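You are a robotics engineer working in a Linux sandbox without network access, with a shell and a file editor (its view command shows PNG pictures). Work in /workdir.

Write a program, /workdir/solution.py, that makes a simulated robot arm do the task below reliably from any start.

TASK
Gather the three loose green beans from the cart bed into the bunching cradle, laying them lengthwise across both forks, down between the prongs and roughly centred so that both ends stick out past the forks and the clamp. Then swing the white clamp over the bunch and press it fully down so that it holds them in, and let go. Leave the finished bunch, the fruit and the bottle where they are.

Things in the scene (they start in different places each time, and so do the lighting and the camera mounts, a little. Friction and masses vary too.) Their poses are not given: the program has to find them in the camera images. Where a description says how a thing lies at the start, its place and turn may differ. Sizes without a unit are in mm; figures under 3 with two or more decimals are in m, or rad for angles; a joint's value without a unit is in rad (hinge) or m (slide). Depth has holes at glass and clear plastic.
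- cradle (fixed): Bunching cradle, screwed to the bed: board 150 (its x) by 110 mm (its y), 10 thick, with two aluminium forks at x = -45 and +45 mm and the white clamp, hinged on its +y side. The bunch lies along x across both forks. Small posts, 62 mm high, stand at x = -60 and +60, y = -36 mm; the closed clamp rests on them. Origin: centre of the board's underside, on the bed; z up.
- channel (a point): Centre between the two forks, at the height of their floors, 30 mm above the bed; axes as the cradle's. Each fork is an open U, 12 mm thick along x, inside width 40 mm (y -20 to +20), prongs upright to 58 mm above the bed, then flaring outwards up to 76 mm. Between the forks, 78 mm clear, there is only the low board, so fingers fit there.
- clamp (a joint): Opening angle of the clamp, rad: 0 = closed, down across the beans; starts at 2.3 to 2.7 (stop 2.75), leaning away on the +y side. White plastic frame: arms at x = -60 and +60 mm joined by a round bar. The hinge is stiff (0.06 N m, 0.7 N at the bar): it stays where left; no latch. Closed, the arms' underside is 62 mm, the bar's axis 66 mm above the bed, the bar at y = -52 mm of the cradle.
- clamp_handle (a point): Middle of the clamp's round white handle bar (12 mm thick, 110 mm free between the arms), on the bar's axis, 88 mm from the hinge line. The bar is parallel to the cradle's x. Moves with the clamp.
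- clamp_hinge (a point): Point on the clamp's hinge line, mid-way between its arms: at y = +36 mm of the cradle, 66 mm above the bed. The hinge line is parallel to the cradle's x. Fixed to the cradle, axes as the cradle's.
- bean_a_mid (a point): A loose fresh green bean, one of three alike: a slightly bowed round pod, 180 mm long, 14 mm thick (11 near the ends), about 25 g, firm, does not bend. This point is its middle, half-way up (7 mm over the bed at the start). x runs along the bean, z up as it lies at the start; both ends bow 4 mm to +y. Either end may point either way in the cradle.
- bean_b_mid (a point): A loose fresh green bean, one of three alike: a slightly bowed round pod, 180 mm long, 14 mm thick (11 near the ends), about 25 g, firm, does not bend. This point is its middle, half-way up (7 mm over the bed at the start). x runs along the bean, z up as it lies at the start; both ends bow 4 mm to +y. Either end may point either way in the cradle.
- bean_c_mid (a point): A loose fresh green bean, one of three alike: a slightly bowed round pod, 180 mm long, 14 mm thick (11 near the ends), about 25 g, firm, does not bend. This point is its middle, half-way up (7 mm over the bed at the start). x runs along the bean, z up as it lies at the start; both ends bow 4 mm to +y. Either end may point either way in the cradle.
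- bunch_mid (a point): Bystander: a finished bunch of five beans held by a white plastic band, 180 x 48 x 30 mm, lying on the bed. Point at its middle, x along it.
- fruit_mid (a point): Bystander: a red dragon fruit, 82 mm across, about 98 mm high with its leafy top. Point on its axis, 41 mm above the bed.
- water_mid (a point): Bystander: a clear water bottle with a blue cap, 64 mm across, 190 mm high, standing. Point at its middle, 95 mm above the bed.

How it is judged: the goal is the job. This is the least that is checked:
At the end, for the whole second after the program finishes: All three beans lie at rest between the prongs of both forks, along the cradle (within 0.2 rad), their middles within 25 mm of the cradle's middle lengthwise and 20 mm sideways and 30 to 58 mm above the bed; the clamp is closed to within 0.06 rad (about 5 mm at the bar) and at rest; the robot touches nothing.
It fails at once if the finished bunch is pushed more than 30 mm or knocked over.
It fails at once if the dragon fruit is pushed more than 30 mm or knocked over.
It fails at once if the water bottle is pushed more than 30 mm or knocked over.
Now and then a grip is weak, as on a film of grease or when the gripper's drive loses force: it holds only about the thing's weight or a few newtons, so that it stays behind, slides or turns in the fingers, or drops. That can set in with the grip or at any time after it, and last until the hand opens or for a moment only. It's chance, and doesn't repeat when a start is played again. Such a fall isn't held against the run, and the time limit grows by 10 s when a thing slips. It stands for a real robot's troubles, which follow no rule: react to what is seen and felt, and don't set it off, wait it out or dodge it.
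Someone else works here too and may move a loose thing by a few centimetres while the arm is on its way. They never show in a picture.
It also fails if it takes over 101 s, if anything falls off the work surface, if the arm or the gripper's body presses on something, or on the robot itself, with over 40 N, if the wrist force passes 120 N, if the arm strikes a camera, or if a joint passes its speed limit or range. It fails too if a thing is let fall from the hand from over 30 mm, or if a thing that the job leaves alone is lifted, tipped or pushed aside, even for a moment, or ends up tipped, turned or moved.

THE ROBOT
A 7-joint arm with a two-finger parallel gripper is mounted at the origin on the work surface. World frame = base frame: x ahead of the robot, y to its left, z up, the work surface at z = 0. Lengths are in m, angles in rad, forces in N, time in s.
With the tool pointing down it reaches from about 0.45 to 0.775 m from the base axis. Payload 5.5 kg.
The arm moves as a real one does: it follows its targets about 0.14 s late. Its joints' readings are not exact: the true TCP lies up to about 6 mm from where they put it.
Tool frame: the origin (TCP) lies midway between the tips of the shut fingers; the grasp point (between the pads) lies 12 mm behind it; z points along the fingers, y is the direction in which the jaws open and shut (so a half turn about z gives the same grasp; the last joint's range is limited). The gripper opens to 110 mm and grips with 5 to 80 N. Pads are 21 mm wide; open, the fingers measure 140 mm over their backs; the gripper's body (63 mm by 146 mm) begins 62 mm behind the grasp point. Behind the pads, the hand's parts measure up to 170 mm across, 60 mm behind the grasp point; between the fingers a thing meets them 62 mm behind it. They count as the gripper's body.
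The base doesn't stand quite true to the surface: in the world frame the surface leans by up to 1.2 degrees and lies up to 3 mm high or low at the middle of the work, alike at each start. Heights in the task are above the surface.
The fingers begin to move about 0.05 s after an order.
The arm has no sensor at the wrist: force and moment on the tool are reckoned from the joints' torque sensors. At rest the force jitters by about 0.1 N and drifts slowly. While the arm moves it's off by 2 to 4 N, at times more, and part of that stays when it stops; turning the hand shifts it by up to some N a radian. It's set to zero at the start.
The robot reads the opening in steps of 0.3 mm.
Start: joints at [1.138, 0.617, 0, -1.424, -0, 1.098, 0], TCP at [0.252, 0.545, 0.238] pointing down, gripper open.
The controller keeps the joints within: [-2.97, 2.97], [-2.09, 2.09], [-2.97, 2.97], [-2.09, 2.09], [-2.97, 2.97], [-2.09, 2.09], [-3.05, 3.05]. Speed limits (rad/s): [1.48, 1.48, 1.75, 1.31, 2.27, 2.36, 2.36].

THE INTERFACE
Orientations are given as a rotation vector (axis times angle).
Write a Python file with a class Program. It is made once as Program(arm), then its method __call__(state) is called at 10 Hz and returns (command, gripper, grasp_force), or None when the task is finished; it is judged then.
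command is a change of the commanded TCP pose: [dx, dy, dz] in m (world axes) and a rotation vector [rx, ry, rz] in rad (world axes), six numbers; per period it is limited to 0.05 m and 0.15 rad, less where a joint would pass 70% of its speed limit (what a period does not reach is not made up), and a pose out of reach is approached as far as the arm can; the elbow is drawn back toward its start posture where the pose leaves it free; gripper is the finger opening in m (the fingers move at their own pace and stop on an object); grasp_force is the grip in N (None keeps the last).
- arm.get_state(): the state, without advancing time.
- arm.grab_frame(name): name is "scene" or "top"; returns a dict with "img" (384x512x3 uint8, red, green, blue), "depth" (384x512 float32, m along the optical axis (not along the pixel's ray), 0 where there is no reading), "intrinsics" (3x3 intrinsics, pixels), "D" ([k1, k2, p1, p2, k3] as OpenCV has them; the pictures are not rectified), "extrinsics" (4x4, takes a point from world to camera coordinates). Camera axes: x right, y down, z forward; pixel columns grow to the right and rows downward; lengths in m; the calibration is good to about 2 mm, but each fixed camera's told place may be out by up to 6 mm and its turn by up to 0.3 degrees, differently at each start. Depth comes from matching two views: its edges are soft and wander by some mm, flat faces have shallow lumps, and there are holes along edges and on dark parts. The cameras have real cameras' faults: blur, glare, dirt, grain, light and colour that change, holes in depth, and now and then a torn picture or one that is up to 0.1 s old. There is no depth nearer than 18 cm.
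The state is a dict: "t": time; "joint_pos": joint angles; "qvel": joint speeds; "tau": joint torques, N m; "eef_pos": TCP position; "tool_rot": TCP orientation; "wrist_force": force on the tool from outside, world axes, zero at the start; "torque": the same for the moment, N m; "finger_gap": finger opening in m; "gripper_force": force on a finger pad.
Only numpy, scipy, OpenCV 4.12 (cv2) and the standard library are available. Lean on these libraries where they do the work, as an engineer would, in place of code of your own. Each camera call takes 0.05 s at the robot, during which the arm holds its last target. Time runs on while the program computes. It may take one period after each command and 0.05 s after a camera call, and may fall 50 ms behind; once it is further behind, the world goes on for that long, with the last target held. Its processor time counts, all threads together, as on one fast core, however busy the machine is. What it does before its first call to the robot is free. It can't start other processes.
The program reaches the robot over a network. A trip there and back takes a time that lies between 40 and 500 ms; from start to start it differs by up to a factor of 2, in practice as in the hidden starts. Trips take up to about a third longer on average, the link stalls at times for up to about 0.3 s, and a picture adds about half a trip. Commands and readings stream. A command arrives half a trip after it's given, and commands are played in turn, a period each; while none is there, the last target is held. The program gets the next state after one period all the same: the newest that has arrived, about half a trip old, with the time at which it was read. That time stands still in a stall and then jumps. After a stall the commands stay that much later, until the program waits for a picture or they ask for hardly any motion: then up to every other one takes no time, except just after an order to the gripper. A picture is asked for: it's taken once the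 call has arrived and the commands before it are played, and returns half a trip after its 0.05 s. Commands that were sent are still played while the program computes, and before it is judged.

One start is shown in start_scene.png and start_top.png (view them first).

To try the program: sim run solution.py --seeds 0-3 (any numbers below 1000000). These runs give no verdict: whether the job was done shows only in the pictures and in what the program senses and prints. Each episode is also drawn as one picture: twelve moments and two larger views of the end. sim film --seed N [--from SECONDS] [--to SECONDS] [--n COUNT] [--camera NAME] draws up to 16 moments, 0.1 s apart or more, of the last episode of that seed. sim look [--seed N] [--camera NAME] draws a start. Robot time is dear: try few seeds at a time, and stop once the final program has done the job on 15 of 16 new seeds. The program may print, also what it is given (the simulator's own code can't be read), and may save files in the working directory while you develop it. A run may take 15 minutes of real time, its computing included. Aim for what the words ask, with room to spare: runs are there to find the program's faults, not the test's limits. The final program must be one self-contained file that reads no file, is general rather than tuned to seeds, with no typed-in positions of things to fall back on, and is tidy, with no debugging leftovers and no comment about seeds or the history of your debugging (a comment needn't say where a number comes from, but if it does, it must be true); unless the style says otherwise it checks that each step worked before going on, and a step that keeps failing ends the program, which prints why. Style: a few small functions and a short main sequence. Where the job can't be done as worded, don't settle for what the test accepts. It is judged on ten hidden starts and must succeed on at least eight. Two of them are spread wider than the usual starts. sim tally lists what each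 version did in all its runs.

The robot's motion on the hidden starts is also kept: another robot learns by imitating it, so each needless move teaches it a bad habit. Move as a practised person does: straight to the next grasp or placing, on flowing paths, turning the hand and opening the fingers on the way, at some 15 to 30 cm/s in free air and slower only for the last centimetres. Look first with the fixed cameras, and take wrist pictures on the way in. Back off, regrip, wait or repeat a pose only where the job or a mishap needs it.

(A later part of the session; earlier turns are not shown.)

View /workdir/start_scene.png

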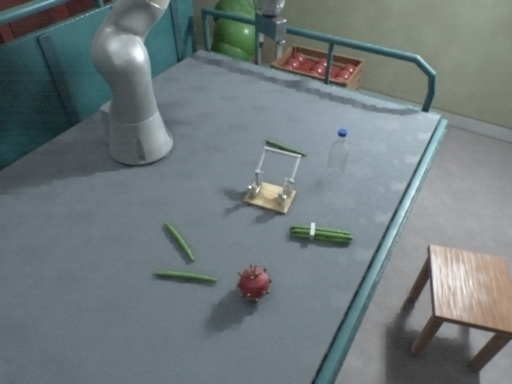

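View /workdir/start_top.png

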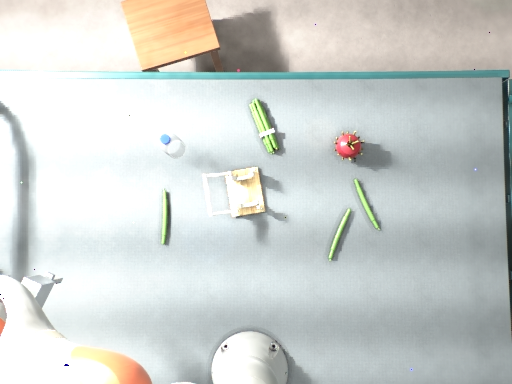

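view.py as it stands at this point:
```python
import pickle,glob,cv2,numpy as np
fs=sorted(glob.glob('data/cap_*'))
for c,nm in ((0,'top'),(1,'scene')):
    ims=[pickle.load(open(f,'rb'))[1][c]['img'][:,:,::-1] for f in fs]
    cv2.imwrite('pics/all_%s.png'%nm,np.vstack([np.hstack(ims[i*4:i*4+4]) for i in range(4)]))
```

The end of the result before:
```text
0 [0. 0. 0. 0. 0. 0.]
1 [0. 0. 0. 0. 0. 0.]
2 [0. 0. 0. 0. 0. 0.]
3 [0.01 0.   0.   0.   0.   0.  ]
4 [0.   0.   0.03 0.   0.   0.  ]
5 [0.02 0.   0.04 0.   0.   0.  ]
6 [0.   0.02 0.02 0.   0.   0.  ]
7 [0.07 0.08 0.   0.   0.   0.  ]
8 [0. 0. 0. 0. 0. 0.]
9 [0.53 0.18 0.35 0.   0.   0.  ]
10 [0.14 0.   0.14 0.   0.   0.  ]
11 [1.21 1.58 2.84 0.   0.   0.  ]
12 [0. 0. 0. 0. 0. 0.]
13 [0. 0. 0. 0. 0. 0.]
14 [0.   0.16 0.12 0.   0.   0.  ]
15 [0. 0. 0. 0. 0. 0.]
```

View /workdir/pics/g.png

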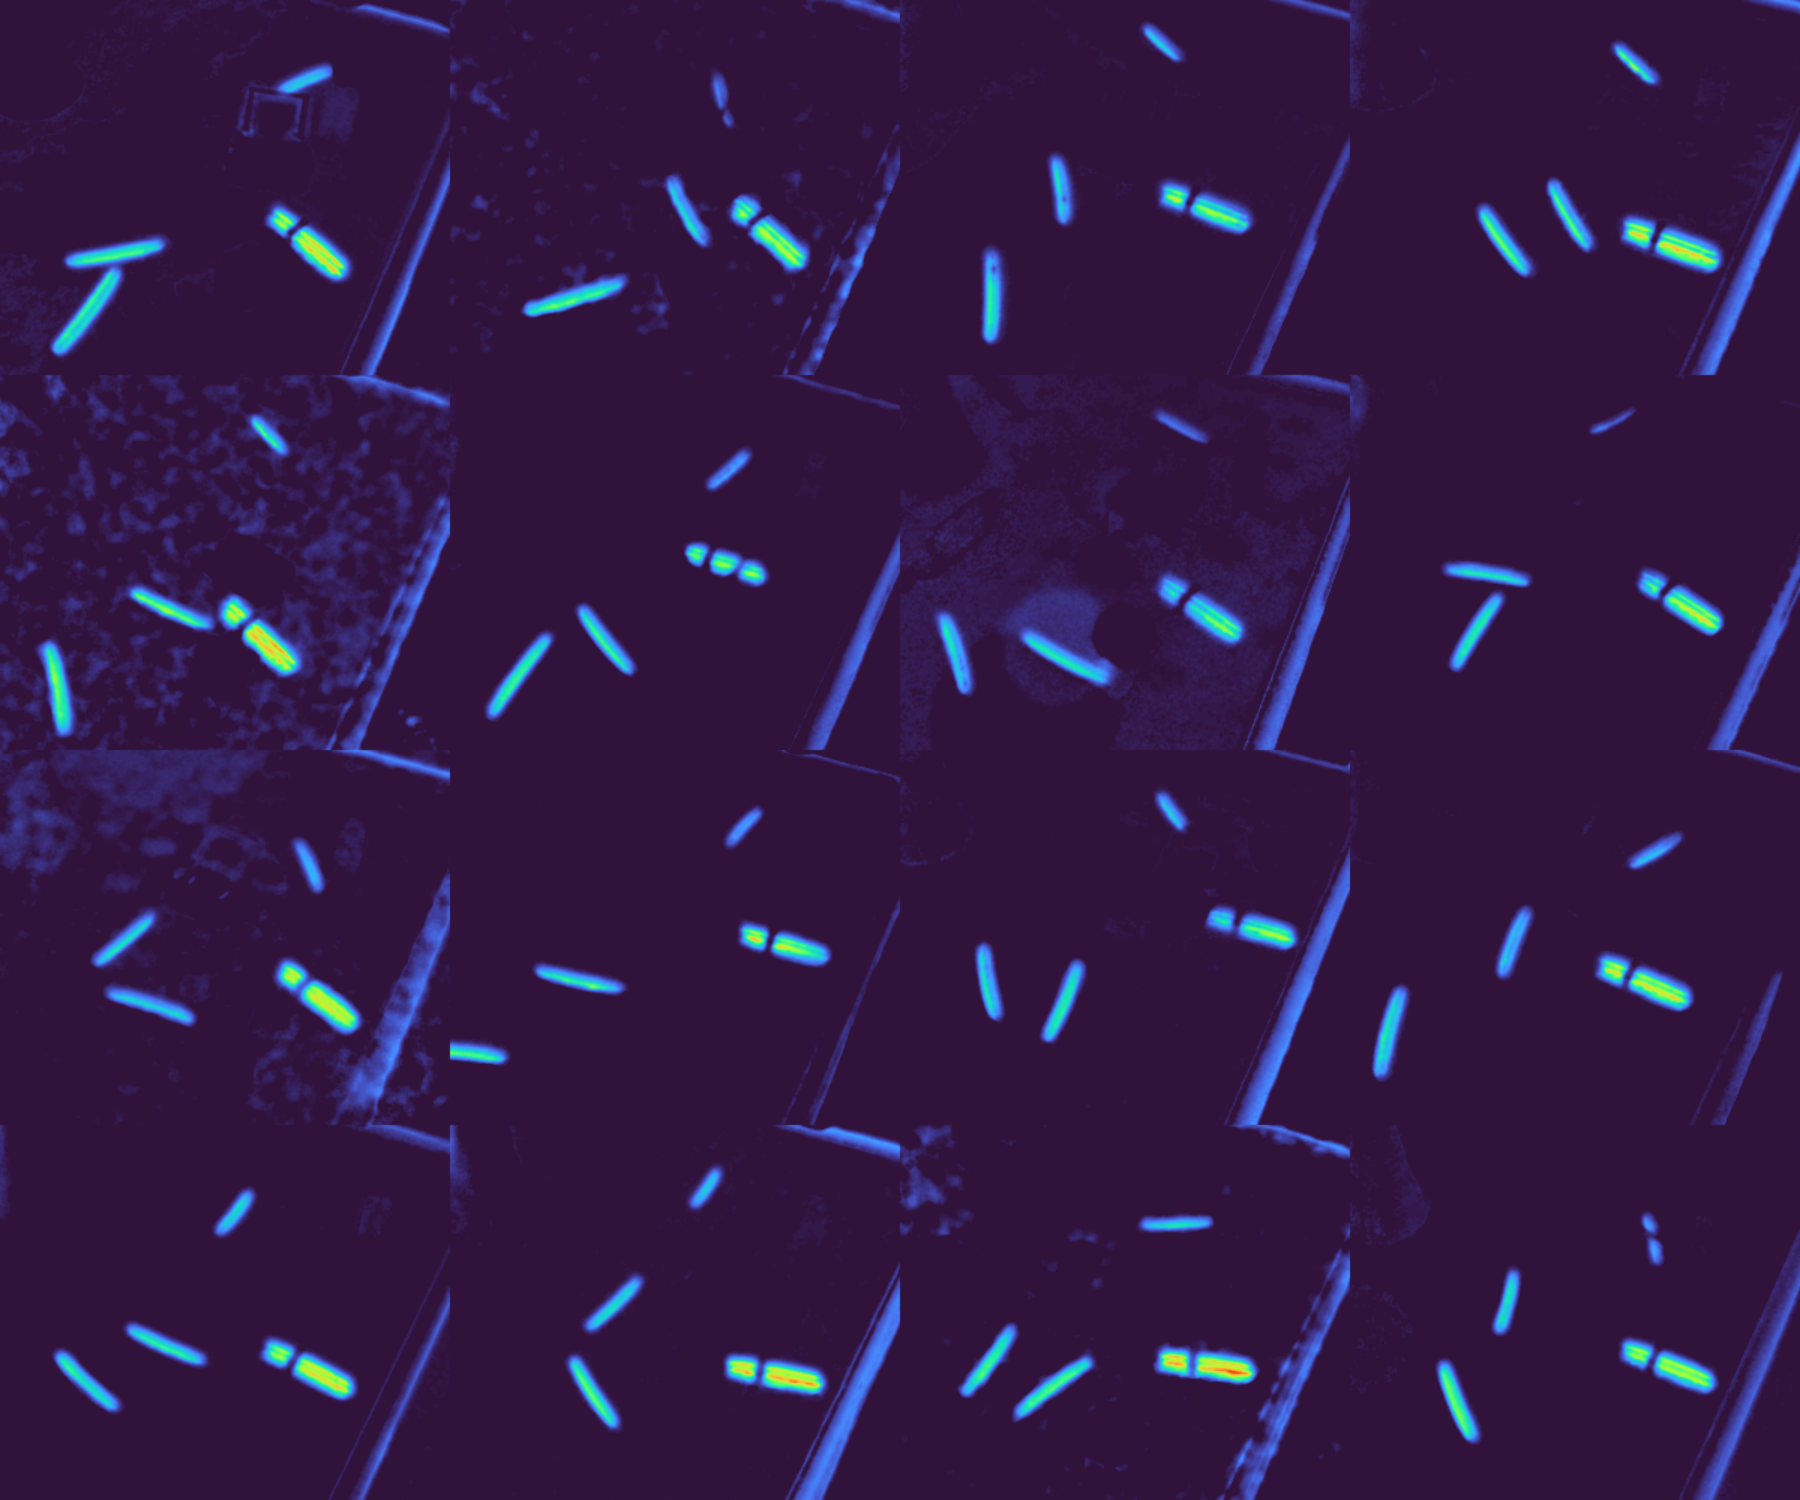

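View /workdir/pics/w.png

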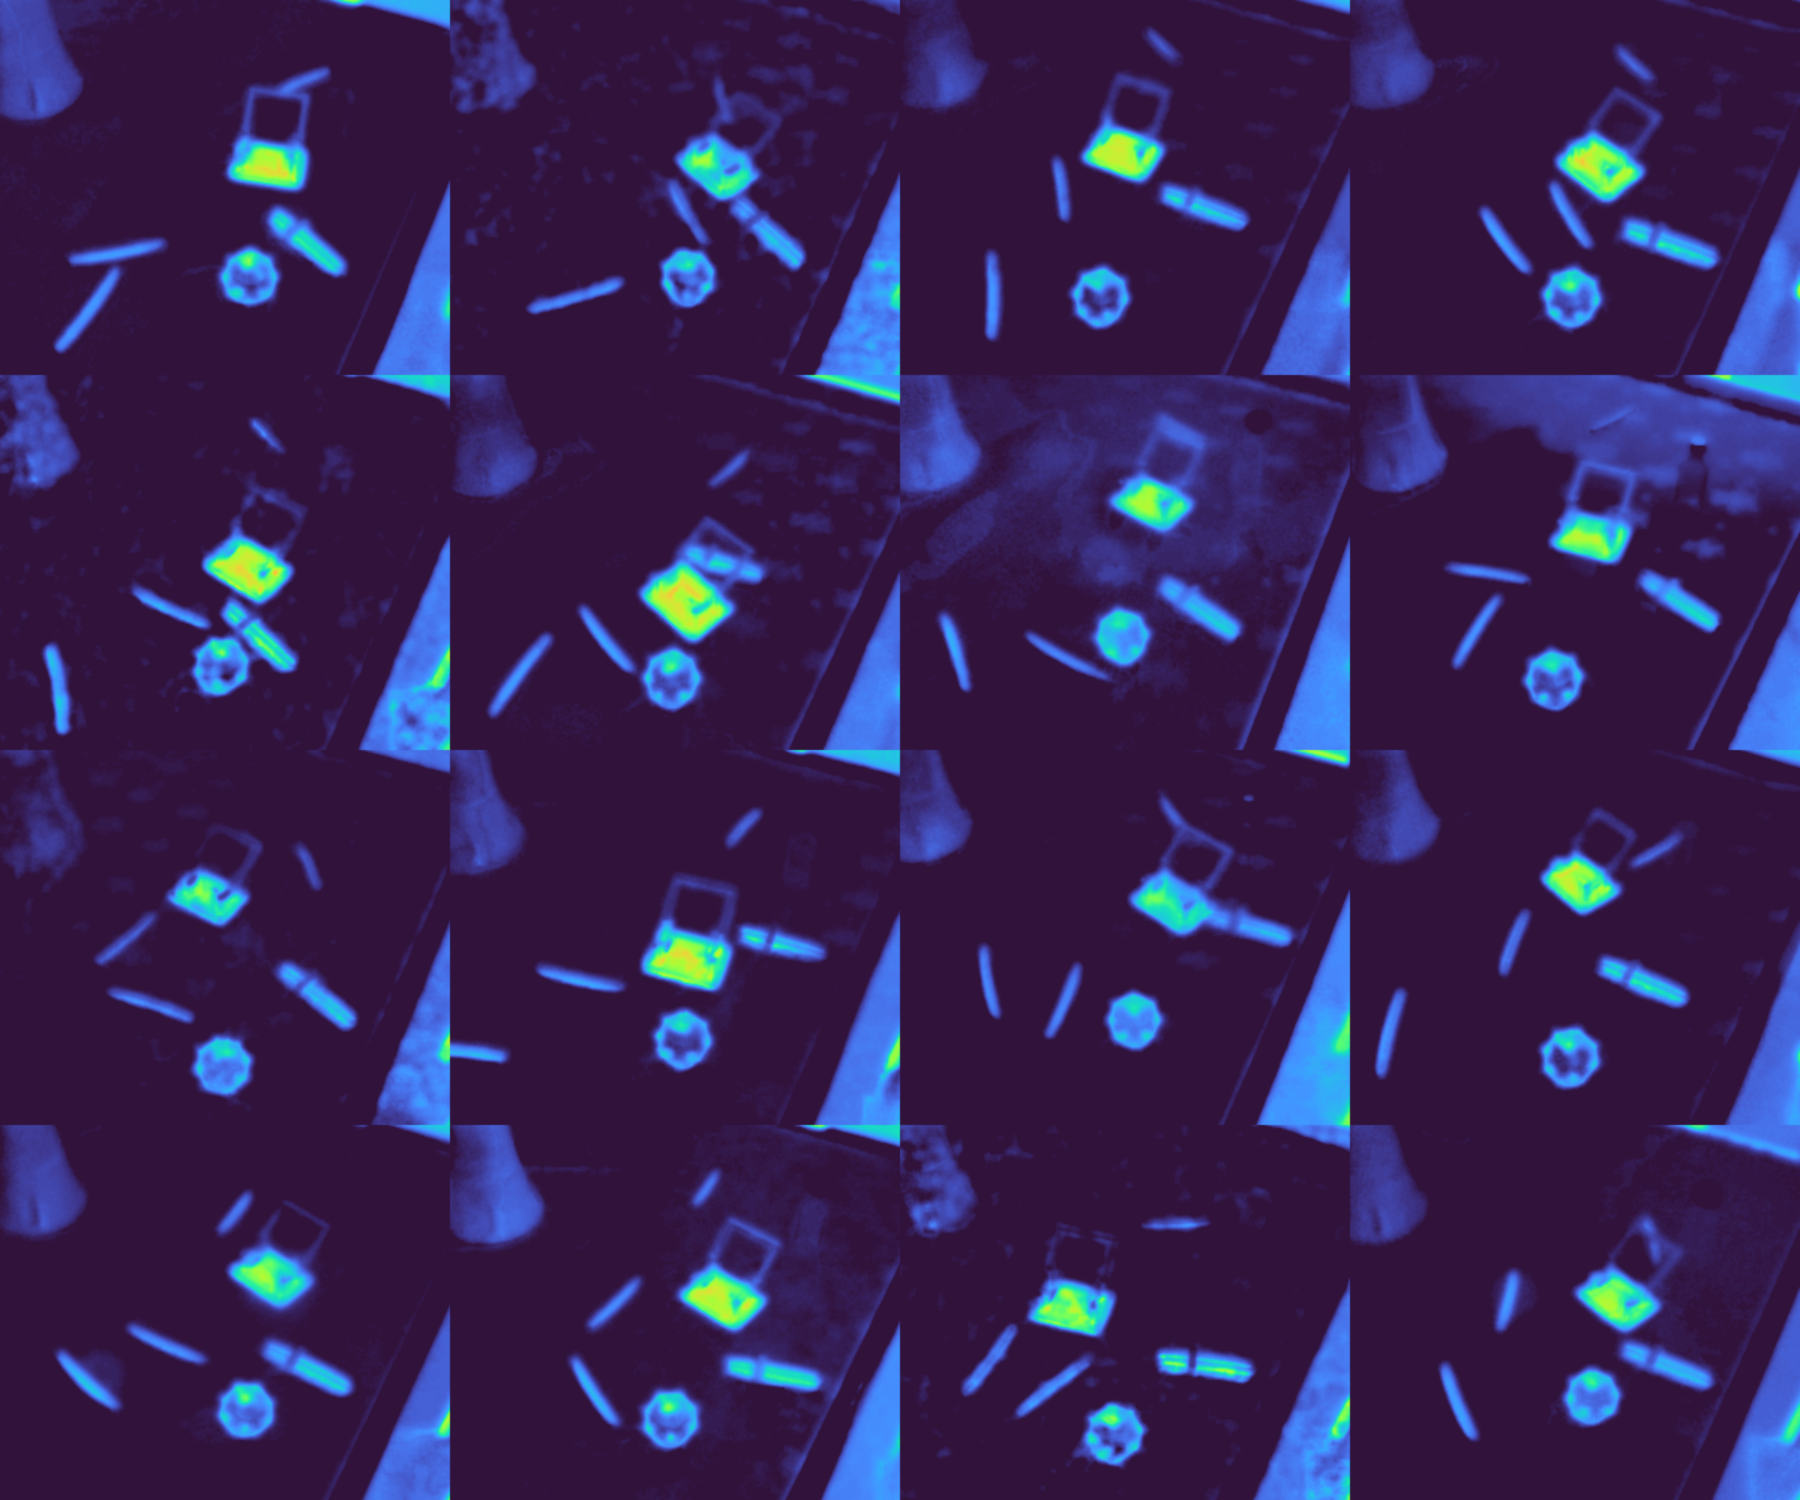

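```bash
cd /workdir; cat > part1.py <<'E'
"""Lay three green beans in the bunching cradle and close its clamp.

All planning is done in the bed frame: the base frame leaned so that the bed is z = 0.
"""
from dataclasses import dataclass, replace

import cv2
import numpy as np
from scipy import ndimage, optimize
from scipy.spatial.transform import Rotation

# The bed in the arm's own readings (the same at each start), measured by touching it.
BED_TURN = Rotation.from_rotvec([-0.015, 0.0, 0.0])
BED_ORIGIN = np.array([0.0, 0.0, -0.0013])
BED_X, BED_Y = (0.12, 0.93), (-0.72, 0.72)      # the part of the bed that is searched

BEAN_HALF, BEAN_RADIUS = 0.090, 0.007
BOARD_HALF, BOARD_TOP = (0.075, 0.055), 0.010
FORK_X, FORK_FLOOR, FORK_TOP = 0.045, 0.030, 0.076
HINGE_Y, HINGE_Z, CLAMP_ARM = 0.036, 0.066, 0.088
UP = np.array([0.0, 0.0, 1.0])


class Failure(Exception):
    """A step that cannot be done; the message says why."""


# ---------------------------------------------------------------- geometry

def heading(yaw):
    return np.array([np.cos(yaw), np.sin(yaw), 0.0])


def wrap(angle, period=2 * np.pi):
    return (angle + period / 2) % period - period / 2


def line(a, b, count):
    return np.linspace(np.array(a, float), np.array(b, float), count)


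def balls(centres, radius):
    """Shapes are arrays of balls, one row (x, y, z, radius) each."""
    centres = np.reshape(centres, (-1, 3))
    return np.c_[centres, np.full(len(centres), radius)]


@dataclass
class Rod:
    """A bean or the bunch: its middle, its heading and the slope along that heading."""
    mid: np.ndarray
    yaw: float
    slope: float = 0.0

    @property
    def axis(self):
        return heading(self.yaw) * np.cos(self.slope) + UP * np.sin(self.slope)

    def points(self, along):
        return self.mid + np.outer(along, self.axis)

    def shape(self, radius=BEAN_RADIUS):
        return balls(self.points(np.linspace(-1, 1, 19) * (BEAN_HALF - radius / 2)), radius)


@dataclass
class Cradle:
    x: float
    y: float
    yaw: float
    clamp: float = 0.0

    def to_bed(self, local):
        axes = np.array([heading(self.yaw), heading(self.yaw + np.pi / 2), UP])
        return np.asarray(local) @ axes + [self.x, self.y, 0.0]

    def to_local(self, points):
        axes = np.array([heading(self.yaw), heading(self.yaw + np.pi / 2), UP])
        return (np.asarray(points) - [self.x, self.y, 0.0]) @ axes.T

    def bar(self, angle, along=0.0):
        """Points on the axis of the clamp's bar when it is open by the angle."""
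        angle, along = np.broadcast_arrays(angle, along)
        return self.to_bed(np.stack([along, HINGE_Y - CLAMP_ARM * np.cos(angle),
                                     HINGE_Z + CLAMP_ARM * np.sin(angle)], -1))

    def fork_shape(self):
        parts = []
        for x in (-1, 1):
            parts.append(line([x * FORK_X, -0.02, 0.024], [x * FORK_X, 0.02, 0.024], 5))
            for y in (-1, 1):
                parts.append(line([x * FORK_X, y * 0.025, 0.016], [x * FORK_X, y * 0.025, 0.055], 5))
                parts.append(line([x * FORK_X, y * 0.028, 0.062], [x * FORK_X, y * 0.034, 0.071], 2))
                parts.append(line([x * 0.06, y * HINGE_Y, 0.016], [x * 0.06, y * HINGE_Y, 0.06], 5))
        return balls(self.to_bed(np.vstack(parts)), 0.006)

    def clamp_shape(self):
        parts = [self.bar(self.clamp, np.linspace(-0.06, 0.06, 13))]
        parts += [line(self.to_bed([x, HINGE_Y, HINGE_Z]), self.bar(self.clamp, x), 8) for x in (-0.06, 0.06)]
        return balls(np.vstack(parts), 0.006)

    def shape(self):
        corners = np.array([[1, 1, 1], [-1, 1, 1], [-1, -1, 1], [1, -1, 1]]) * [0.070, 0.050, 0.005]
        rim = np.vstack([line(corners[i - 1], corners[i], 12) for i in range(4)])
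        return np.vstack([balls(self.to_bed(rim), 0.005), self.fork_shape(), self.clamp_shape()])


# ---------------------------------------------------------------- seeing

class Camera:
    """A fixed camera whose told pose is corrected so that the bed it sees lies at z = 0."""

    def __init__(self, frame):
        self.matrix, self.lens = frame["intrinsics"], np.asarray(frame["D"], float)
        rows, cols = frame["depth"].shape
        pixels = np.dstack(np.meshgrid(np.arange(cols), np.arange(rows))).astype(np.float32)
        flat = cv2.undistortPoints(pixels.reshape(-1, 1, 2), self.matrix, self.lens).reshape(rows, cols, 2)
        rays = np.dstack([flat, np.ones((rows, cols), np.float32)])
        told = np.linalg.inv(frame["extrinsics"])
        self.turn = BED_TURN.inv().as_matrix() @ told[:3, :3]
        self.place = BED_TURN.inv().apply(told[:3, 3] - BED_ORIGIN)
        self.level((rays * frame["depth"][..., None])[::3, ::3].reshape(-1, 3) @ self.turn.T)
        self.rays = rays @ self.turn.T.astype(np.float32)
        self.sees_bed = on_bed(self.place - self.rays * (self.place[2] / self.rays[..., 2:]))

    def level(self, offsets):
        points = offsets + self.place
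        offsets = offsets[on_bed(points) & (abs(points[:, 2]) < 0.03)]
        for _ in range(4):
            terms = np.c_[offsets[:, :2], np.ones(len(offsets))]
            plane = np.linalg.lstsq(terms, offsets[:, 2], rcond=None)[0]
            misfit = offsets[:, 2] - terms @ plane
            offsets = offsets[abs(misfit) < 2.7 * misfit.std()]
        self.turn = Rotation.from_rotvec([-plane[1], plane[0], 0.0]).as_matrix() @ self.turn
        self.place[2] = -plane[2]

    def project(self, points):
        """Pixel (column, row) of bed-frame points."""
        local = (points - self.place) @ self.turn
        flat = local[..., :2] / local[..., 2:]
        square = (flat ** 2).sum(-1, keepdims=True)
        flat = flat * (1 + square * (self.lens[0] + square * self.lens[1]))
        return flat * np.diag(self.matrix)[:2] + self.matrix[:2, 2]

    def across(self, point, axis):
        """The direction that runs across an axis as this camera sees it."""
        side = np.cross(point - self.place, axis)
        return side / np.linalg.norm(side)

    def outline(self, shape, margin=0.0):
        """Mask of the pixels that a shape covers."""
        mask = np.zeros(self.rays.shape[:2], np.uint8)
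        radii = (shape[:, 3] + margin) * self.matrix[0, 0] / ((shape[:, :3] - self.place) @ self.turn[:, 2])
        for (u, v), radius in zip(self.project(shape[:, :3]), radii):
            cv2.circle(mask, (int(u * 8), int(v * 8)), int(radius * 8), 1, -1, shift=3)
        return mask > 0


def on_bed(points):
    x, y = points[..., 0], points[..., 1]
    return (x > BED_X[0]) & (x < BED_X[1]) & (y > BED_Y[0]) & (y < BED_Y[1]) & (np.hypot(x, y) > 0.25)


class View:
    """One picture as maps of colour (measured against the grey bed) and of height."""

    def __init__(self, camera, frame):
        self.camera = camera
        image = cv2.GaussianBlur(frame["img"].astype(np.float32), (0, 0), 0.7)
        grey = np.median(image[::4, ::4][camera.sees_bed[::4, ::4]], axis=0)
        r, g, b = cv2.split(image / np.maximum(grey, 1.0))
        self.bright = (r + g + b) / 3
        scale = 1 / (self.bright + 0.15)
        self.green = np.clip(np.minimum(g - 0.7 * r - 0.3 * b, g - b) * scale, 0.0, 0.3)
        self.wood = np.clip((np.minimum(r, 1.2 * g) - b) * scale - 1.5 * self.green, 0.0, 0.5)
        self.red = (r - 1.3 * g) * scale
        self.depth = frame["depth"]
        self.hole = self.depth <= 0
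        self.height = np.where(self.hole, 0, camera.place[2] + camera.rays[..., 2] * self.depth).astype(np.float32)

    def sample(self, image, points):
        pixels = self.camera.project(points)
        return ndimage.map_coordinates(image, [pixels[..., 1], pixels[..., 0]], order=1)

    def plan(self, image, height):
        """The image as seen from straight above, for things at that height."""
        grid = np.dstack([PLAN, np.full(PLAN.shape[:2], height)])
        pixels = self.camera.project(grid).astype(np.float32)
        return cv2.remap(image, pixels, None, cv2.INTER_LINEAR) * on_bed(grid)


CELL = 0.005
PLAN = np.dstack(np.meshgrid(np.arange(*BED_X, CELL), np.arange(*BED_Y, CELL), indexing="ij"))


def best_oblong(plan, half_length, half_width, turns=18):
    """Where an oblong stands out most from its border in a plan: (x, y, yaw)."""
    reach = int((np.hypot(half_length, half_width) + 0.02) / CELL)
    x, y = np.mgrid[-reach:reach + 1, -reach:reach + 1] * CELL
    found = []
    for yaw in np.arange(turns) * np.pi / turns:
        beyond = np.maximum(abs(x * np.cos(yaw) + y * np.sin(yaw)) - half_length,
                            abs(y * np.cos(yaw) - x * np.sin(yaw)) - half_width)
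        inside, border = beyond <= 0, (beyond > 0.005) & (beyond < 0.018)
        match = cv2.filter2D(plan, -1, inside / inside.sum() - border / border.sum(), borderType=cv2.BORDER_CONSTANT)
        _, peak, _, (col, row) = cv2.minMaxLoc(match)
        found.append((peak, *PLAN[row, col], yaw))
    return np.array(max(found)[1:])


def climb(score, start, steps):
    """Maximise a score from a start, with first steps of these sizes: (parameters, score)."""
    steps = np.array(steps)
    simplex = np.vstack([np.zeros(len(steps)), np.eye(len(steps))])
    fit = optimize.minimize(lambda p: -score(start + p * steps), simplex[0], method="Nelder-Mead",
                            options={"initial_simplex": simplex, "xatol": 0.04, "fatol": 1.0, "maxfev": 160})
    return start + fit.x * steps, -fit.fun


def fit_board(view, cradle):
    """Match the board's outline to the edges of the wood colour: (cradle, contrast)."""
    camera, edge, outward = view.camera, [], []
    for normal in np.array([[1, 0, 0], [-1, 0, 0], [0, 1, 0], [0, -1, 0]]):
        size = np.array([*BOARD_HALF, 0.0])
        middle, half = normal * size, 0.92 * np.cross(UP, normal) * size
        side_shows = (cradle.to_local(camera.place) - middle) @ normal > 0
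        edge.append(line(middle - half, middle + half, 24) + UP * (0.002 if side_shows else BOARD_TOP))
        outward.append(np.tile(normal * 0.004, (24, 1)))
    edge, outward = np.vstack(edge), np.vstack(outward)
    pose, shows = np.array([cradle.x, cradle.y, cradle.yaw]), np.ones(len(edge), bool)
    for width in (2.5, 1.0, 1.0):
        pairs = np.array([edge - width * outward, edge + width * outward])[:, shows]
        pose, contrast = climb(lambda p: -np.diff(view.sample(view.wood, Cradle(*p).to_bed(pairs)), axis=0).mean(),
                               pose, np.array([0.003, 0.003, 0.04]) * width)
        covered = camera.outline(Cradle(*pose).fork_shape(), 0.004).astype(np.float32)
        shows = view.sample(covered, Cradle(*pose).to_bed(edge)) < 0.3
    return Cradle(*pose), contrast


def fit_clamp(views, cradle, least=-0.1, most=2.8):
    """The clamp's angle, from a bright bar that stands above the bed: (angle, score)."""
    angles = np.arange(least, most, 0.01)
    bars = cradle.bar(angles[:, None], np.linspace(-0.05, 0.05, 21))
    score = np.zeros(len(angles))
    for view in views:
        side = 0.011 * view.camera.across(cradle.to_bed([0, 0, HINGE_Z]), heading(cradle.yaw))
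        raised = cv2.blur((view.hole | (view.height > 0.035)).astype(np.float32), (3, 3))
        for image, weight in ((np.log(view.bright + 0.1), 1.0), (raised, 0.3)):
            ridge = view.sample(image, bars) - (view.sample(image, bars + side) + view.sample(image, bars - side)) / 2
            score += weight * np.sort(ridge, axis=1)[:, 2:-6].mean(1)
    return angles[score.argmax()], score.max()


def find_cradle(scene, top):
    """Find the cradle, and move both cameras half-way to agree on where it is."""
    cradle, contrast = fit_board(scene, Cradle(*best_oblong(scene.plan(scene.wood, BOARD_TOP), *BOARD_HALF)))
    if contrast < 0.04:
        raise Failure("the cradle is not to be seen")
    from_top, top_contrast = fit_board(top, cradle)
    gap = np.array([from_top.x - cradle.x, from_top.y - cradle.y, 0.0])
    if top_contrast > 0.05 and np.linalg.norm(gap) < 0.025 and abs(from_top.yaw - cradle.yaw) < 0.08:
        scene.camera.place += gap / 2
        top.camera.place -= gap / 2
        cradle = Cradle(cradle.x + gap[0] / 2, cradle.y + gap[1] / 2, (cradle.yaw + from_top.yaw) / 2)
    ways = [replace(cradle, yaw=wrap(cradle.yaw + turn)) for turn in (0, np.pi)]
    fits = [fit_clamp([scene, top], way, 2.2) for way in ways]
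    way = int(fits[1][1] > fits[0][1])
    return replace(ways[way], clamp=fits[way][0])


def blob_middle(view, mask, height, least):
    """The middle of the largest blob of a thing at that height, or None if it has too few pixels."""
    rays = view.camera.rays
    count, labels, stats, _ = cv2.connectedComponentsWithStats(mask.astype(np.uint8))
    for label in 1 + np.argsort(-stats[1:count, cv2.CC_STAT_AREA]):
        if stats[label, cv2.CC_STAT_AREA] < least:
            break
        ray = rays[labels == label].mean(0)
        middle = view.camera.place + ray * (height - view.camera.place[2]) / ray[2]
        if on_bed(middle):
            return middle
    return None


def find_fruit(scene):
    middle = blob_middle(scene, (scene.red > 0.12) & (scene.height < 0.11) & (scene.height > -0.02), 0.041, 120)
    if middle is None:
        return np.zeros((0, 4))
    return np.vstack([balls(middle, 0.048), balls(middle + UP * 0.04, 0.022)])


def find_bottle(top):
    """The cap is the high spot next to the wide hole that clear plastic leaves in the depth."""
    clear = cv2.morphologyEx(top.hole.astype(np.uint8), cv2.MORPH_OPEN, np.ones((7, 7), np.uint8))
    beside = cv2.dilate(clear, np.ones((25, 25), np.uint8)) > 0
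    cap = blob_middle(top, beside & (abs(top.height - 0.185) < 0.025), 0.188, 15)
    if cap is None:
        return np.zeros((0, 4))
    return np.vstack([balls(line(cap * [1, 1, 0] + UP * 0.02, cap - UP * 0.055, 7), 0.034), balls(cap - UP * 0.012, 0.018)])


def find_bunch(views):
    plan = sum(view.plan(view.green, 0.02) for view in views)
    pose = best_oblong(plan, BEAN_HALF, 0.024)
    patch = np.dstack(np.meshgrid(np.linspace(-0.09, 0.09, 19), np.linspace(-0.02, 0.02, 5), [0.018])).reshape(-1, 3)
    pose, _ = climb(lambda p: sum(view.sample(view.green, Cradle(*p).to_bed(patch)).mean() for view in views),
                    pose, [0.005, 0.005, 0.08])
    middle, side = np.array([*pose[:2], 0.015]), 0.009 * heading(pose[2] + np.pi / 2)
    return np.vstack([Rod(middle + sign * side, pose[2]).shape(0.016) for sign in (-1, 1)])


ALONG = np.linspace(-0.085, 0.085, 25)
PAST_ENDS = np.array([-0.109, -0.102, -0.095, 0.095, 0.102, 0.109])


def bean_score(views, bean):
    """How much greener a bean at this pose is than what lies beside it and past its ends."""
    points, total = bean.points(np.r_[ALONG, PAST_ENDS]), 0.0
    for view in views:
        side = 0.016 * view.camera.across(bean.mid, bean.axis)
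        on, left, right = view.sample(view.green, np.array([points, points + side, points - side]))
        ridge = on - (left + right) / 2
        total += (ridge[:len(ALONG)].sum() - ridge[len(ALONG):].sum()) / len(ALONG)
    return total


def fit_bean(views, x, y, yaw):
    """Refine the pose of a bean on the bed: (bean, score)."""
    def bean(p):
        return Rod(np.array([p[0], p[1], BEAN_RADIUS]), p[2])
    pose, score = climb(lambda p: bean_score(views, bean(p)), np.array([x, y, yaw]), [0.005, 0.005, 0.08])
    return bean(pose), score


def erase(views, shape, margin=0.008):
    for view in views:
        view.green = np.where(view.camera.outline(shape, margin), 0, view.green)


def find_beans(views, most):
    """Up to that many beans that lie on the bed, clearest first."""
    beans = []
    for _ in range(most):
        plan = sum(view.plan(view.green, BEAN_RADIUS) for view in views)
        bean, score = fit_bean(views, *best_oblong(plan, BEAN_HALF, BEAN_RADIUS, 24))
        if score < 0.02:
            break
        beans.append((bean, score))
        erase(views, bean.shape())
    return beans
E
cat > off.py <<'E'
import pickle,glob,time,sys
from part1 import *
import part1
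fs=sorted(glob.glob('data/cap_*')); ims=[]
for k,fn in enumerate(fs):
  fr=pickle.load(open(fn,'rb'))[1]
  for rep in range(2):
    t=time.process_time()
    ct,cs=Camera(fr[2*rep]),Camera(fr[2*rep+1]); t1=time.process_time()
    top,sc=View(ct,fr[2*rep]),View(cs,fr[2*rep+1]); t2=time.process_time()
    c0,k0=fit_board(sc, Cradle(*best_oblong(sc.plan(sc.wood, BOARD_TOP), *BOARD_HALF))); c1,k1=fit_board(top,c0); t3=time.process_time()
    cr=find_cradle(sc,top); t4=time.process_time()
    fru,bot,bun=find_fruit(sc),find_bottle(top),find_bunch([sc,top]); t5=time.process_time()
    erase([sc,top],bun); g=(sc.green,top.green)
    beans=find_beans([sc,top],4); t6=time.process_time()
    sc.green,top.green=g
    d=[]
    for b,s in beans[:3]:
        (b0,s0),(b1,s1)=[fit_bean([v],*b.mid[:2],b.yaw) for v in(sc,top)]
        e=b1.mid-b0.mid; d.append('%.2f/%.2f (%3.0f %3.0f)'%(s0,s1,e@b.axis*1e3,np.cross(b.axis,e)[2]*1e3))
    print(k,'cr %.3f %.3f %5.2f th %.2f/%.2f/%.2f'%(cr.x,cr.y,cr.yaw,cr.clamp,fit_clamp([sc],cr)[0],fit_clamp([top],cr)[0]),'k %.2f %.2f d %5.1f %5.1f %6.3f'%(k0,k1,(c1.x-c0.x)*1e3,(c1.y-c0.y)*1e3,c1.yaw-c0.yaw),len(fru),len(bot),len(beans),*d)
  if k==0: print(t1-t,t2-t1,t4-t3,t5-t4,t6-t5)
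  row=[]
  for cam,f in((cs,fr[3]),(ct,fr[2])):
    im=cv2.resize(f['img'][:,:,::-1],None,fx=2,fy=2)
    for sh,col in[(cr.shape(),(0,0,255)),(fru,(255,0,0)),(bot,(255,0,255)),(bun,(0,255,255))]+[(b.shape(),(255,0,0)) for b,s in beans]:
        for u,v in cam.project(sh[:,:3]): cv2.circle(im,(int(u*2+1),int(v*2+1)),1,col,-1)
    row.append(im[160:680,200:860])
  ims.append(row)
for c in (0,1): cv2.imwrite('pics/o%d.png'%c,cv2.resize(np.vstack([np.hstack([r[c] for r in ims[i*4:i*4+4]]) for i in range(4)]),None,fx=.76,fy=.76,interpolation=cv2.INTER_AREA))
E
OMP_NUM_THREADS=1 python3 off.py
```

View /workdir/pics/o0.png

```text
0 cr 0.636 0.059  0.31 th 2.42/2.22/2.44 k 0.08 0.23 d  -8.1   1.1 -0.004 2 8 4 0.13/0.28 (  8  -1) 0.11/0.28 (  4 -12) 0.06/0.28 ( -3  -3)
0 cr 0.636 0.059  0.32 th 2.42/2.22/2.44 k 0.08 0.23 d  -8.9  -0.4 -0.011 2 8 4 0.13/0.29 (  8  -1) 0.11/0.29 (  4 -12) 0.06/0.28 ( -2  -3)
0.04608602800000006 0.008519523000000029 0.06455812500000002 0.05439822299999997 0.2686576140000001
1 cr 0.647 0.029 -0.34 th 2.56/2.40/2.79 k 0.07 0.09 d   0.8   3.5  0.009 2 8 4 0.13/0.26 ( -1  -2) 0.09/0.24 (  1  -3) 0.03/0.12 (  6  -3)
1 cr 0.647 0.029 -0.33 th 2.58/2.42/2.79 k 0.06 0.09 d  -1.3   3.0 -0.005 2 8 4 0.13/0.26 (  0  -2) 0.09/0.24 (  1  -4) 0.04/0.12 (  2  -4)
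2 cr 0.548 0.005  0.06 th 2.37/2.28/2.37 k 0.09 0.22 d  -0.1   1.9 -0.018 2 8 4 0.11/0.28 ( -2  -3) 0.09/0.28 ( -2  -5) 0.07/0.20 ( -3  -4)
2 cr 0.549 0.005  0.06 th 2.38/0.23/2.40 k 0.09 0.22 d  -0.6   1.8 -0.019 2 8 4 0.11/0.28 ( -2  -3) 0.09/0.28 ( -2  -5) 0.07/0.20 (  3  -4)
3 cr 0.620 -0.008 -0.29 th 2.64/2.40/2.68 k 0.09 0.19 d  -1.3   4.2  0.003 2 8 4 0.13/0.29 ( -4  -2) 0.12/0.29 (  1  -4) 0.11/0.28 (  3  -3)
3 cr 0.620 -0.008 -0.27 th 2.67/2.40/2.68 k 0.09 0.21 d  -2.4   5.8 -0.016 2 8 4 0.13/0.28 ( -3  -2) 0.12/0.29 (  3  -3) 0.11/0.28 (  3  -3)
4 cr 0.654 -0.046 -0.15 th 2.36/0.25/2.36 k 0.11 0.20 d  -5.0   3.6 -0.006 2 8 4 0.14/0.28 ( -4  -0) 0.14/0.28 (  4   0) 0.09/0.28 ( -2  -7)
4 cr 0.654 -0.047 -0.15 th 2.36/0.27/2.36 k 0.11 0.22 d  -4.6   4.2  0.002 2 8 4 0.14/0.28 ( -2   0) 0.15/0.29 ( -2   0) 0.09/0.29 ( -1  -6)
5 cr 0.649 -0.122 -0.29 th 2.60/0.82/2.61 k 0.11 0.18 d  -2.7   3.1 -0.012 2 8 4 0.13/0.29 (  1  -2) 0.13/0.29 ( -4  -1) 0.05/0.28 ( -2  -4)
5 cr 0.649 -0.122 -0.29 th 2.60/2.48/2.61 k 0.11 0.21 d  -3.3   3.3 -0.011 2 8 4 0.13/0.29 ( -0  -2) 0.13/0.29 ( -1  -0) 0.05/0.29 (  7  -3)
6 cr 0.564 0.109 -0.19 th 2.48/2.28/0.20 k 0.07 0.12 d -11.2  -4.0  0.003 2 8 4 0.10/0.29 ( -5  -7) 0.10/0.28 (  1   4) 0.04/0.24 (  2  -0)
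6 cr 0.564 0.109 -0.19 th 2.49/2.28/0.20 k 0.07 0.12 d -10.2  -4.1 -0.002 2 8 4 0.10/0.29 ( -5  -7) 0.11/0.28 (  2   5) 0.04/0.24 (  3  -1)
7 cr 0.563 0.028  0.20 th 2.78/2.35/2.78 k 0.08 0.32 d  -3.6  -5.8  0.007 2 8 4 0.12/0.30 (  1  -2) 0.10/0.29 (  4   2) 0.03/0.30 (  2   1)
7 cr 0.563 0.028  0.20 th 2.79/2.39/2.78 k 0.08 0.34 d  -5.3  -5.7  0.007 2 8 3 0.12/0.30 (  0  -2) 0.11/0.30 (  5   3) 0.03/0.29 (  5   1)
8 cr 0.489 0.041 -0.07 th 2.74/2.34/2.79 k 0.07 0.19 d   1.0   1.1 -0.006 2 8 4 0.09/0.29 ( -1   2) 0.10/0.29 ( -1  -3) 0.06/0.29 ( -2   1)
8 cr 0.489 0.041 -0.07 th 2.77/2.33/2.79 k 0.07 0.21 d   0.4   0.9 -0.014 2 8 4 0.09/0.29 (  1  -0) 0.11/0.29 (  1  -3) 0.06/0.29 ( -1   0)
9 cr 0.652 -0.078 -2.95 th 2.70/2.70/1.53 k 0.10 0.04 d   2.8  -0.6 -0.004 2 8 4 0.15/0.22 ( 12  -1) 0.13/0.19 (  6  -0) 0.05/0.13 ( -3  -6)
9 cr 0.652 -0.078 -2.95 th 2.70/2.70/1.51 k 0.10 0.02 d   1.8  -0.1 -0.006 2 8 4 0.15/0.14 ( 10  -3) 0.13/0.12 (  2  -2) 0.05/0.06 (  2  -2)
10 cr 0.665 0.071 -0.23 th 2.41/2.33/-0.08 k 0.06 0.02 d  11.6  -0.3 -0.129 2 8 4 0.11/0.19 ( -3   5) 0.10/0.17 (  0   4) 0.06/0.12 ( -5   4)
10 cr 0.663 0.070 -0.23 th 2.48/2.33/0.21 k 0.07 0.08 d  -3.9  -3.2 -0.012 2 8 4 0.10/0.29 ( -1  -4) 0.11/0.28 ( -2  -0) 0.06/0.18 (-11  -3)
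11 cr 0.503 0.079 -0.35 th 2.47/0.31/2.48 k 0.09 0.01 d -10.2  -0.7  0.192 2 8 4 0.10/0.04 (  3   2) 0.07/0.05 ( -3   2) 0.06/0.01 (  8   9)
11 cr 0.503 0.079 -0.34 th 2.41/0.32/2.44 k 0.09 0.00 d   5.0   1.3  0.022 2 8 4 0.07/0.10 ( -5  -0) 0.10/0.05 ( -6   3) 0.06/0.00 (  3  -0)
12 cr 0.623 0.084 -0.23 th 2.51/0.26/0.28 k 0.06 0.09 d -11.6  -1.3 -0.002 2 8 4 0.12/0.28 ( -7  -2) 0.12/0.28 ( 10   2) 0.07/0.25 (  2  -9)
12 cr 0.623 0.084 -0.22 th 2.45/2.34/0.29 k 0.06 0.09 d -11.1  -2.6 -0.003 2 8 4 0.12/0.28 ( -7  -2) 0.12/0.28 ( 10   2) 0.07/0.23 (  2  -9)
13 cr 0.644 0.038 -0.17 th 2.37/2.33/2.38 k 0.09 0.24 d  -0.8   3.0 -0.008 2 8 4 0.14/0.28 ( -1  -2) 0.09/0.29 (  1  -2) 0.06/0.26 (  0  -1)
13 cr 0.644 0.038 -0.16 th 2.37/2.33/2.37 k 0.09 0.21 d  -0.2   3.4  0.007 2 8 4 0.14/0.28 (  1  -1) 0.09/0.29 (  0  -3) 0.06/0.26 (  1  -2)
14 cr 0.508 -0.103  0.25 th 2.56/2.30/2.61 k 0.09 0.17 d  -6.1   4.7  0.002 2 8 4 0.13/0.29 (  1  -7) 0.11/0.29 ( -4  -8) 0.09/0.29 (  8  -1)
14 cr 0.507 -0.102  0.25 th 2.56/2.29/2.60 k 0.09 0.19 d  -5.9   4.6  0.011 2 8 4 0.14/0.29 (  1  -6) 0.11/0.29 ( -0  -7) 0.08/0.29 (  6  -2)
15 cr 0.658 0.034 -0.31 th 2.58/2.36/2.74 k 0.08 0.10 d  -2.9  -2.4 -0.002 2 8 4 0.10/0.28 ( -0  -7) 0.14/0.25 ( -8  -7) 0.05/0.24 ( -0  -2)
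15 cr 0.658 0.034 -0.31 th 2.54/2.35/2.72 k 0.08 0.10 d  -2.3  -2.0 -0.003 2 8 4 0.10/0.28 ( -0  -8) 0.14/0.25 ( -9  -7) 0.05/0.24 ( -0  -2)
```

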